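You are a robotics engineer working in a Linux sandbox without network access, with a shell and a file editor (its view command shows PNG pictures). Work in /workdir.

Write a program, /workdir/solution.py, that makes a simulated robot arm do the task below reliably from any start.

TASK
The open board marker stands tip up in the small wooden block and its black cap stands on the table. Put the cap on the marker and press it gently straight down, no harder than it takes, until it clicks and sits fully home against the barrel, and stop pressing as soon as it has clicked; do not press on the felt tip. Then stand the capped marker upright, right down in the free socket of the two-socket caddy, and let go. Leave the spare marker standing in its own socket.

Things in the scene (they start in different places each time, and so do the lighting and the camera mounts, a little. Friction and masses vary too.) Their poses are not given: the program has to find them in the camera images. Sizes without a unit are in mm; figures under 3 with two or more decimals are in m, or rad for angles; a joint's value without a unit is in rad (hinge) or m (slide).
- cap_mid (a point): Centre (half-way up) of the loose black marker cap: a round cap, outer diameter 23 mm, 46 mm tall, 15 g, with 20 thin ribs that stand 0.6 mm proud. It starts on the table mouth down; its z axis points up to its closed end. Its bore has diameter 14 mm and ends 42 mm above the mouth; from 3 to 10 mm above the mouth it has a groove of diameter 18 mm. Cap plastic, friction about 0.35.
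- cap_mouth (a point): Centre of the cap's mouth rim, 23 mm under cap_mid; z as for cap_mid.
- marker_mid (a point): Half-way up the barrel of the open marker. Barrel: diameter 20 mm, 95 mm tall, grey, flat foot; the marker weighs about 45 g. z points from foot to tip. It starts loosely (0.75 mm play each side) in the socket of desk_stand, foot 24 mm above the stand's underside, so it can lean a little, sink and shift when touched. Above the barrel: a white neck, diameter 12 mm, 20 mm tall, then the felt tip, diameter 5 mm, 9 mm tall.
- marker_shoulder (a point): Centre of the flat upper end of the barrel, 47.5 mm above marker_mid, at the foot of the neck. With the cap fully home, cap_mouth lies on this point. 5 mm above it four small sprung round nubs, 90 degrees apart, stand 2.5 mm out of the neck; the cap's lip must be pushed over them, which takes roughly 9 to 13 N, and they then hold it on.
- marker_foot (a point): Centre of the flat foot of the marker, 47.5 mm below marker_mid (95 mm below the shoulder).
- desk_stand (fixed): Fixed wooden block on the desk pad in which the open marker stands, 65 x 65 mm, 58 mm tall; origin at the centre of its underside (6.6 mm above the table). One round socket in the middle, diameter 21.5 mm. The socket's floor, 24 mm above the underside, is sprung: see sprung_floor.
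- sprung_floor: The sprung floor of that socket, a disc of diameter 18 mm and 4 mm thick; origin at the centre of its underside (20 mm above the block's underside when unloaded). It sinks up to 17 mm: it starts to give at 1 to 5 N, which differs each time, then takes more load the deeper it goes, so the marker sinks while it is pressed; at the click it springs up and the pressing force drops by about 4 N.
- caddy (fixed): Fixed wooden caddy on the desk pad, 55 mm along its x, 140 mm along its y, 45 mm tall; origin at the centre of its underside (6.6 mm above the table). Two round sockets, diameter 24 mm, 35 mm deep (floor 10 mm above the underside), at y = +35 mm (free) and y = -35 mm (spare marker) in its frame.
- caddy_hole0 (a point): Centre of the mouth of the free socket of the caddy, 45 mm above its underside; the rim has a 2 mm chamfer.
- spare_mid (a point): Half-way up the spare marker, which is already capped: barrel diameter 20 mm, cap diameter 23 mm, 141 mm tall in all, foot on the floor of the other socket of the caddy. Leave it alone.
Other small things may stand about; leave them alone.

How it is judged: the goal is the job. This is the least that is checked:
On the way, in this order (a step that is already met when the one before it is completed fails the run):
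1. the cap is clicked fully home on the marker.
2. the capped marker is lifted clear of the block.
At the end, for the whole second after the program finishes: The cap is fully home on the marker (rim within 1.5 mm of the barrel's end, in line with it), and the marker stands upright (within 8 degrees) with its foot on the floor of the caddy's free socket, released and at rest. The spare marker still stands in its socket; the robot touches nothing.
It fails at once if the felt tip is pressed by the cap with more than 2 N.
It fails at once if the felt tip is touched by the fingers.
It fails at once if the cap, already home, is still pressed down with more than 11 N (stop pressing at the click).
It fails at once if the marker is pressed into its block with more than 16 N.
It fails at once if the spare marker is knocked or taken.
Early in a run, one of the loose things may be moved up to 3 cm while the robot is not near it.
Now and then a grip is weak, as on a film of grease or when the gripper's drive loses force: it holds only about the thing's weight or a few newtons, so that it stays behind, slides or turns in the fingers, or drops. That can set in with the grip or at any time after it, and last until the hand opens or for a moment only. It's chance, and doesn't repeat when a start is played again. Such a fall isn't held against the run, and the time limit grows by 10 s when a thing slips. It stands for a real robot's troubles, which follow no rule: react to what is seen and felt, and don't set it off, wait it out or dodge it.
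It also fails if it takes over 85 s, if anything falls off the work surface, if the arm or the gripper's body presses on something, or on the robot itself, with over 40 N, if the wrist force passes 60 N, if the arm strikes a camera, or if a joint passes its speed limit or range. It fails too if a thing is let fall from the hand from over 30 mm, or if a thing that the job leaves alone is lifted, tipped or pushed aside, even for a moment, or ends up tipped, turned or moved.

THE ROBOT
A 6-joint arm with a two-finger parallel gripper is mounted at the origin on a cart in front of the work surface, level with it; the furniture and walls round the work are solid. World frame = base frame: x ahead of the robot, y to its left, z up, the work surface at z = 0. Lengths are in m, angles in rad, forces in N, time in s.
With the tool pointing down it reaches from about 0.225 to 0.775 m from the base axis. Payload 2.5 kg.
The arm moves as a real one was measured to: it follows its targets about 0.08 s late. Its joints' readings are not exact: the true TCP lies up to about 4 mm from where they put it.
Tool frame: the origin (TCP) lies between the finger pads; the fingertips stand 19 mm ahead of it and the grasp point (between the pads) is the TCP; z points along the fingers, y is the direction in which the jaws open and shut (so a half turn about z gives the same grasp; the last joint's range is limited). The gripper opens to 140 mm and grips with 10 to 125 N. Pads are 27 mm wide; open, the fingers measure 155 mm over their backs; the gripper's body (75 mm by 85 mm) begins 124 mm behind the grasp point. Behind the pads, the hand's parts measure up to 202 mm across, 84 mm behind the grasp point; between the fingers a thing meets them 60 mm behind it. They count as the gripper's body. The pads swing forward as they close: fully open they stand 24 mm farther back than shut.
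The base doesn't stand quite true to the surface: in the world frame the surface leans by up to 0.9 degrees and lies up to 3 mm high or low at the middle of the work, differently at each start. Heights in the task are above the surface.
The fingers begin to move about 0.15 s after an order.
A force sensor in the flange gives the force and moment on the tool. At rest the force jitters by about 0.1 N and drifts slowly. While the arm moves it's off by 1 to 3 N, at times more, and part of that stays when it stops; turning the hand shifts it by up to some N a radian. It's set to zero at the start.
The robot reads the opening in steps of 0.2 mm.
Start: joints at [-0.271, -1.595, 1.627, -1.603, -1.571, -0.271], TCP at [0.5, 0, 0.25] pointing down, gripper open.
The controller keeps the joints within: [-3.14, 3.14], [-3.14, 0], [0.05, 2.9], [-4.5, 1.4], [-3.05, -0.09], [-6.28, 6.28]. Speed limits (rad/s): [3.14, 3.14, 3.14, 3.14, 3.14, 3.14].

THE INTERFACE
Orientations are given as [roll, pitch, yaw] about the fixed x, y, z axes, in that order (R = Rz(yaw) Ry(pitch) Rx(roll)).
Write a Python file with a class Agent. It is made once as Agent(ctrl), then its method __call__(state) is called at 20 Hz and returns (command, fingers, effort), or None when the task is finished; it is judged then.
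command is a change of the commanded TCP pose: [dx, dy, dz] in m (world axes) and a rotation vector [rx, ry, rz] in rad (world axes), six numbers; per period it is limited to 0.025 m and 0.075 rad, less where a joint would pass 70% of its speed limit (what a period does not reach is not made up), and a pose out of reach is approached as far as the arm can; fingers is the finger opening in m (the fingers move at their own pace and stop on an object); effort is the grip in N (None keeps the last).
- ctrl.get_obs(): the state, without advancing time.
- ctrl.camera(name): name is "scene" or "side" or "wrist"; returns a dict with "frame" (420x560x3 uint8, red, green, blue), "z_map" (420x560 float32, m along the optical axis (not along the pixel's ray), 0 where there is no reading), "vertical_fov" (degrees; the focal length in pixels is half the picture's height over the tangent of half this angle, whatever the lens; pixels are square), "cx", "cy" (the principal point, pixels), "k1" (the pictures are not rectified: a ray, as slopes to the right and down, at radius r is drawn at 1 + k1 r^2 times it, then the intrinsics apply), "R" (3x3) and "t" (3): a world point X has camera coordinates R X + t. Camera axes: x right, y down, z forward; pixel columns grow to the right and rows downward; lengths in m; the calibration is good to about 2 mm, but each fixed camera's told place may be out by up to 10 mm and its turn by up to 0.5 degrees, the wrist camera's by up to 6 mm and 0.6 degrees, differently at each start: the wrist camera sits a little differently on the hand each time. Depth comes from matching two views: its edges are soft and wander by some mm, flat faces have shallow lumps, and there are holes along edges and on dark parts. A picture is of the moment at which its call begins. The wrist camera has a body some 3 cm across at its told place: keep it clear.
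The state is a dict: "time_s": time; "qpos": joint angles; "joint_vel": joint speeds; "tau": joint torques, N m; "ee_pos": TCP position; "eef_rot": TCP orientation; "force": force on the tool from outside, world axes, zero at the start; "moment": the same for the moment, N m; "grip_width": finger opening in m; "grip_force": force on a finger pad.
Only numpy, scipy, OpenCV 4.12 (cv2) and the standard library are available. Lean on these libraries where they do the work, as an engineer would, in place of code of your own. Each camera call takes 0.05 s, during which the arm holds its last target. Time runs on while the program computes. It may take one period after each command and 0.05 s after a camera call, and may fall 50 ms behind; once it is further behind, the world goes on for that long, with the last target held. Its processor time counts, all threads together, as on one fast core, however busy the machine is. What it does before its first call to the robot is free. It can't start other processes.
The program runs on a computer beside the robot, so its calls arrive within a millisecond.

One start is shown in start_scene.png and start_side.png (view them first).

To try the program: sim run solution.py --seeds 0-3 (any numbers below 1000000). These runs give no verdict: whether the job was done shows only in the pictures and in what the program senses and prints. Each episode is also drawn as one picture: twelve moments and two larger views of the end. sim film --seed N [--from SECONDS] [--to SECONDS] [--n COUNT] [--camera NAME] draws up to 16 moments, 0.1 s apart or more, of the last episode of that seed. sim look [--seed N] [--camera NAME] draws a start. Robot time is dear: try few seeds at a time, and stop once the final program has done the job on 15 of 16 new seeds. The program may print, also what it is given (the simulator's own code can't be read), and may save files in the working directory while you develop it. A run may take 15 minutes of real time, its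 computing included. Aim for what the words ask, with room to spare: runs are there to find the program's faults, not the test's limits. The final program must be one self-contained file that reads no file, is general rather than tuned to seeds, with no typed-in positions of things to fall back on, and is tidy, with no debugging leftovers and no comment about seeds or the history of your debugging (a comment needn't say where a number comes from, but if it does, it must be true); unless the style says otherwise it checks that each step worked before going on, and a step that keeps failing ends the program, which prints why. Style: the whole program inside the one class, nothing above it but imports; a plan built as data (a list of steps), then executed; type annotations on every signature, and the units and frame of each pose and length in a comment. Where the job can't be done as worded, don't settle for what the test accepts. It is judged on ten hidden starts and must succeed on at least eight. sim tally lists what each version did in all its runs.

View /workdir/start_scene.png

View /workdir/start_side.png

```bash
cd /workdir; ls -la; sim --help; sim run --help; sim film --help; sim look --help; nproc; python3 -c "import numpy, scipy, cv2; print(numpy.__version__, scipy.__version__, cv2.__version__)"; python3 -c "import matplotlib"
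```

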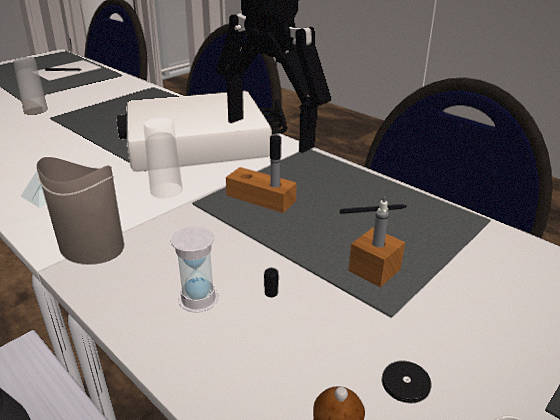

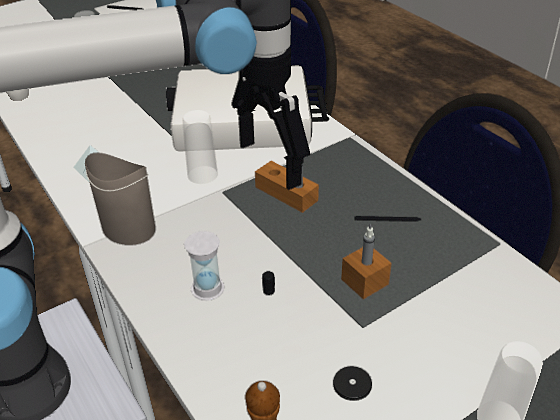

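```text
total 768
drwxr-xr-x  3 agent agent   4096 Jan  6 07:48 .
drwxr-xr-x 23 root  root    4096 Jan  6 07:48 ..
drwxr-xr-x  2 agent agent   4096 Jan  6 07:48 pics
-rw-r--r--  1 agent agent 420433 Jan  1  1970 start_scene.png
-rw-r--r--  1 agent agent 351069 Jan  1  1970 start_side.png
usage: sim [-h] {run,look,film,tally} ...

positional arguments:
  {run,look,film,tally}

options:
  -h, --help            show this help message and exit
usage: sim run [-h] [--seeds SEEDS] [--film] program

positional arguments:
  program

options:
  -h, --help     show this help message and exit
  --seeds SEEDS
  --film
usage: sim film [-h] [--seed SEED] [--from START] [--to STOP] [--n N]
                [--camera CAMERA]

options:
  -h, --help       show this help message and exit
  --seed SEED
  --from START
  --to STOP
  --n N
  --camera CAMERA
usage: sim look [-h] [--seed SEED] [--camera CAMERA]

options:
  -h, --help       show this help message and exit
  --seed SEED
  --camera CAMERA
4
2.3.5 1.16.1 4.12.0
Traceback (most recent call last):
  File "<string>", line 1, in <module>
    import matplotlib
ModuleNotFoundError: No module named 'matplotlib'
```

```bash
cd /workdir; for s in 1 2 3 4; do sim look --seed $s; done; sim look --seed 1 --camera wrist; ls pics; sim tally
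```

```text
picture: /workdir/pics/look_1.png
picture: /workdir/pics/look_2.png
picture: /workdir/pics/look_3.png
picture: /workdir/pics/look_4.png
picture: /workdir/pics/look_5.png
look_1.png
look_2.png
look_3.png
look_4.png
look_5.png
no runs yet
```

```bash
cd /workdir; python3 -c "
import cv2,numpy as np
im=[cv2.imread(f'pics/look_{i}.png') for i in range(1,6)]
print([i.shape for i in im])
im.append(im[0]*0)
cv2.imwrite('m.png',np.vstack([np.hstack(im[:3]),np.hstack(im[3:])]))"
```

View /workdir/m.png

```text
[(420, 560, 3), (420, 560, 3), (420, 560, 3), (420, 560, 3), (420, 560, 3)]
```

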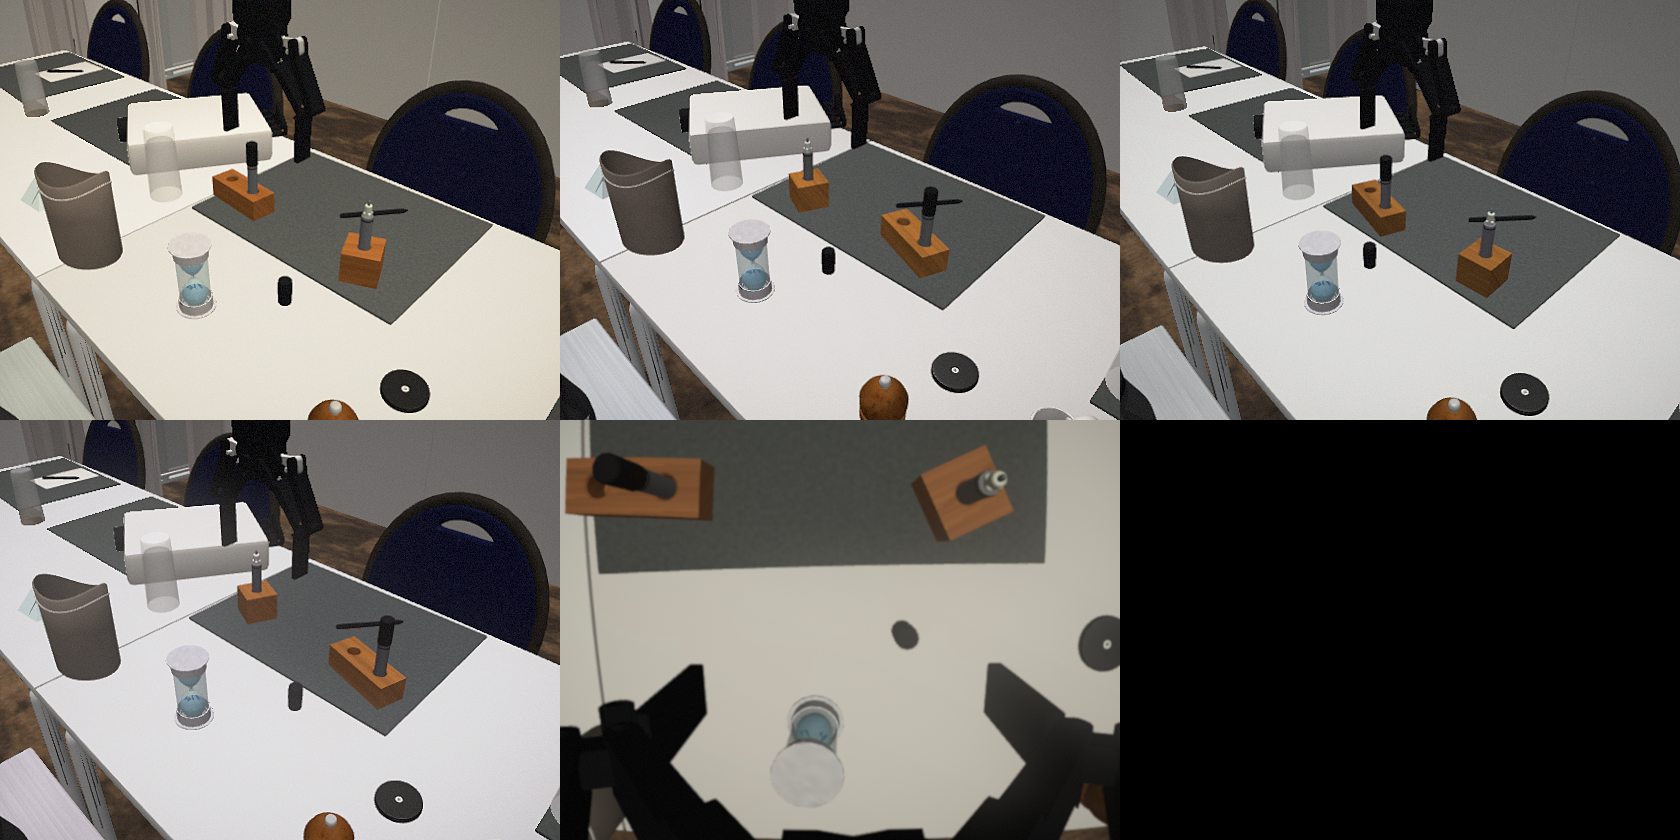

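```bash
mkdir -p /workdir/dev/data; cd /workdir; cat > dev/probe0.py <<'E'
import numpy as np, pickle, time
from scipy.spatial.transform import Rotation as Ro
class Agent:
    def __init__(s, ctrl):
        s.c=ctrl; s.g=s.run(); s.out=[]
    def __call__(s, st):
        s.st=st
        return next(s.g, None)
    def run(s):
        print(s.st)
        for n in ('scene','side','wrist'):
            c=s.c.camera(n); s.out.append((n,c,s.c.get_obs()))
            print(n,{k:v for k,v in c.items() if k not in('frame','z_map')}, -np.array(c['R']).T@c['t'])
        for i in range(4):
            yield np.zeros(6),0.14,20
        for i in range(10):
            yield np.array([0.005,0,0.008,0,0,0]),0.14,20
        for i in range(10):
            yield np.zeros(6),0.14,20
            print(s.st['time_s'],s.st['ee_pos'],s.st['force'])
        for n in ('scene','side','wrist'):
            c=s.c.camera(n); s.out.append((n,c,s.c.get_obs()))
        for i in range(30):
            yield np.zeros(6),0.023,20
            print(s.st['time_s'],s.st['grip_width'],s.st['grip_force'])
        for n in ('wrist',):
            c=s.c.camera(n); s.out.append((n,c,s.c.get_obs()))
        pickle.dump(s.out,open('/workdir/dev/data/p0.pkl','wb'))
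E
sim run dev/probe0.py --seeds 1
```

```text
seed 1: ran (4.35 s)
  peaks (forces smoothed over 0.04 s; joint_speed as a share of its limit): {'wrist_N': 2.41, 'joint_speed': 0.24}
  printed:
    {'time_s': 0.0, 'qpos': array([-0.271296, -1.5945  ,  1.6272  , -1.6035  , -1.5708  , -0.271296]), 'joint_vel': array([-4.37597256e-04,  4.34005244e-04, -2.05667214e-03,  7.09142106e-05,
            2.02796867e-03,  1.96509625e-03]), 'tau': array([ -0.04654539, -22.13003013, -23.70733704,  -2.71451202,
             0.06924616,   0.04938709]), 'ee_pos': array([5.00008406e-01, 6.66818745e-06, 2.50198861e-01]), 'eef_rot': array([ 3.14158813e+00, -2.55450898e-06, -9.69890834e-13]), 'force': array([0., 0., 0.]), 'moment': array([0.00776821, 0.00517851, 0.00292715]), 'grip_force': 0.0, 'grip_width': 0.14007}
    scene {'vertical_fov': 45.02052959551672, 'cx': 273.15765667456753, 'cy': 200.8697554078297, 'k1': -0.07566504782072955, 'R': array([[ 0.7085528 , -0.70554866, -0.01241046],
           [-0.37802859, -0.36467021, -0.85094655],
           [ 0.59585847,  0.60763206, -0.52510566]]), 't': array([-0.36811803,  0.32305929,  0.57095655])} [ 0.04274741 -0.48884659  0.5701502 ]
    side {'vertical_fov': 35.09820611674795, 'cx': 280.5900944821583, 'cy': 208.238797493591, 'k1': -0.10195136862908906, 'R': array([[ 0.82435183, -0.56576995, -0.01866633],
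           [-0.39382221, -0.54950564, -0.73684979],
           [ 0.40663021,  0.61477469, -0.67579875]]), 't': array([-0.44034356,  0.29452803,  1.13012379])} [ 0.01944722 -0.78205984  0.97253957]
    wrist {'vertical_fov': 52.49848757267028, 'cx': 280.5028243382488, 'cy': 210.78230753495325, 'k1': -0.13276488505136735, 'R': array([[-4.79259879e-04, -9.99999753e-01, -5.13876810e-04],
           [-9.77653449e-01,  3.60521569e-04,  2.10222746e-01],
           [-2.10222509e-01,  6.03144763e-04, -9.77653381e-01]]), 't': array([0.0059757 , 0.45996631, 0.56373535])} [0.56820037 0.00546986 0.45444546]
    0.9 [ 5.47735825e-01 -9.43441629e-05  3.26344894e-01] [1.99039133 0.76380395 2.94676619]
    0.95 [ 5.49798149e-01 -1.40003329e-04  3.29551829e-01] [0.58057052 0.87143899 1.27109182]
    1.0 [ 5.50131317e-01 -7.60002774e-05  3.30124584e-01] [-0.05778634  0.67505417  0.63470902]
    1.05 [ 5.50102745e-01 -2.66298714e-05  3.30142212e-01] [-0.17935897  0.42835913  0.08410061]
    1.1 [ 5.50079916e-01 -1.17124149e-05  3.30153917e-01] [-0.35279807  0.42423881  0.09878373]
    1.15 [ 5.50042209e-01 -2.24101700e-06  3.30172780e-01] [-0.15511926  0.64842526  0.01064267]
    1.2 [5.50018279e-01 3.76995595e-06 3.30181356e-01] [-0.27938853  0.65833569  0.04218293]
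    1.25 [5.50012552e-01 5.20843717e-06 3.30186557e-01] [-0.01041966  0.36488242  0.2838366 ]
    1.3 [5.50010607e-01 5.69720529e-06 3.30192958e-01] [-0.11886156  0.37889224  0.16008071]
    1.35 [5.50008661e-01 6.18599212e-06 3.30199359e-01] [-0.04813614  0.3819761   0.09444145]
    1.55 0.14007 0.0
    1.6 0.14007 0.0
    1.65 0.14007 0.0
    1.7 0.13018 0.0
    1.75 0.11776 0.0
    1.8 0.10511000000000001 0.0
    1.85 0.09269000000000001 0.0
    1.9 0.08027000000000001 0.0
    1.95 0.06762 0.0
    2.0 0.0552 0.0
    2.05 0.042550000000000004 0.0
    2.1 0.03013 0.0
    2.15 0.02323 0.0
    2.2 0.023 0.0
    2.25 0.023 0.0
    2.3 0.023 0.0
    2.35 0.023 0.0
    2.4 0.023 0.0
    2.45 0.023 0.0
    2.5 0.023 0.0
    2.55 0.023 0.0
    2.6 0.023 0.0
    2.65 0.023 0.0
    2.7 0.023 0.0
    2.75 0.023 0.0
    2.8 0.023 0.0
    2.85 0.023 0.0
    2.9 0.023 0.0
    2.95 0.023 0.0
    3.0 0.023 0.0
seed 1 drawn, picture: /workdir/pics/film_1_1.png
1 run
```

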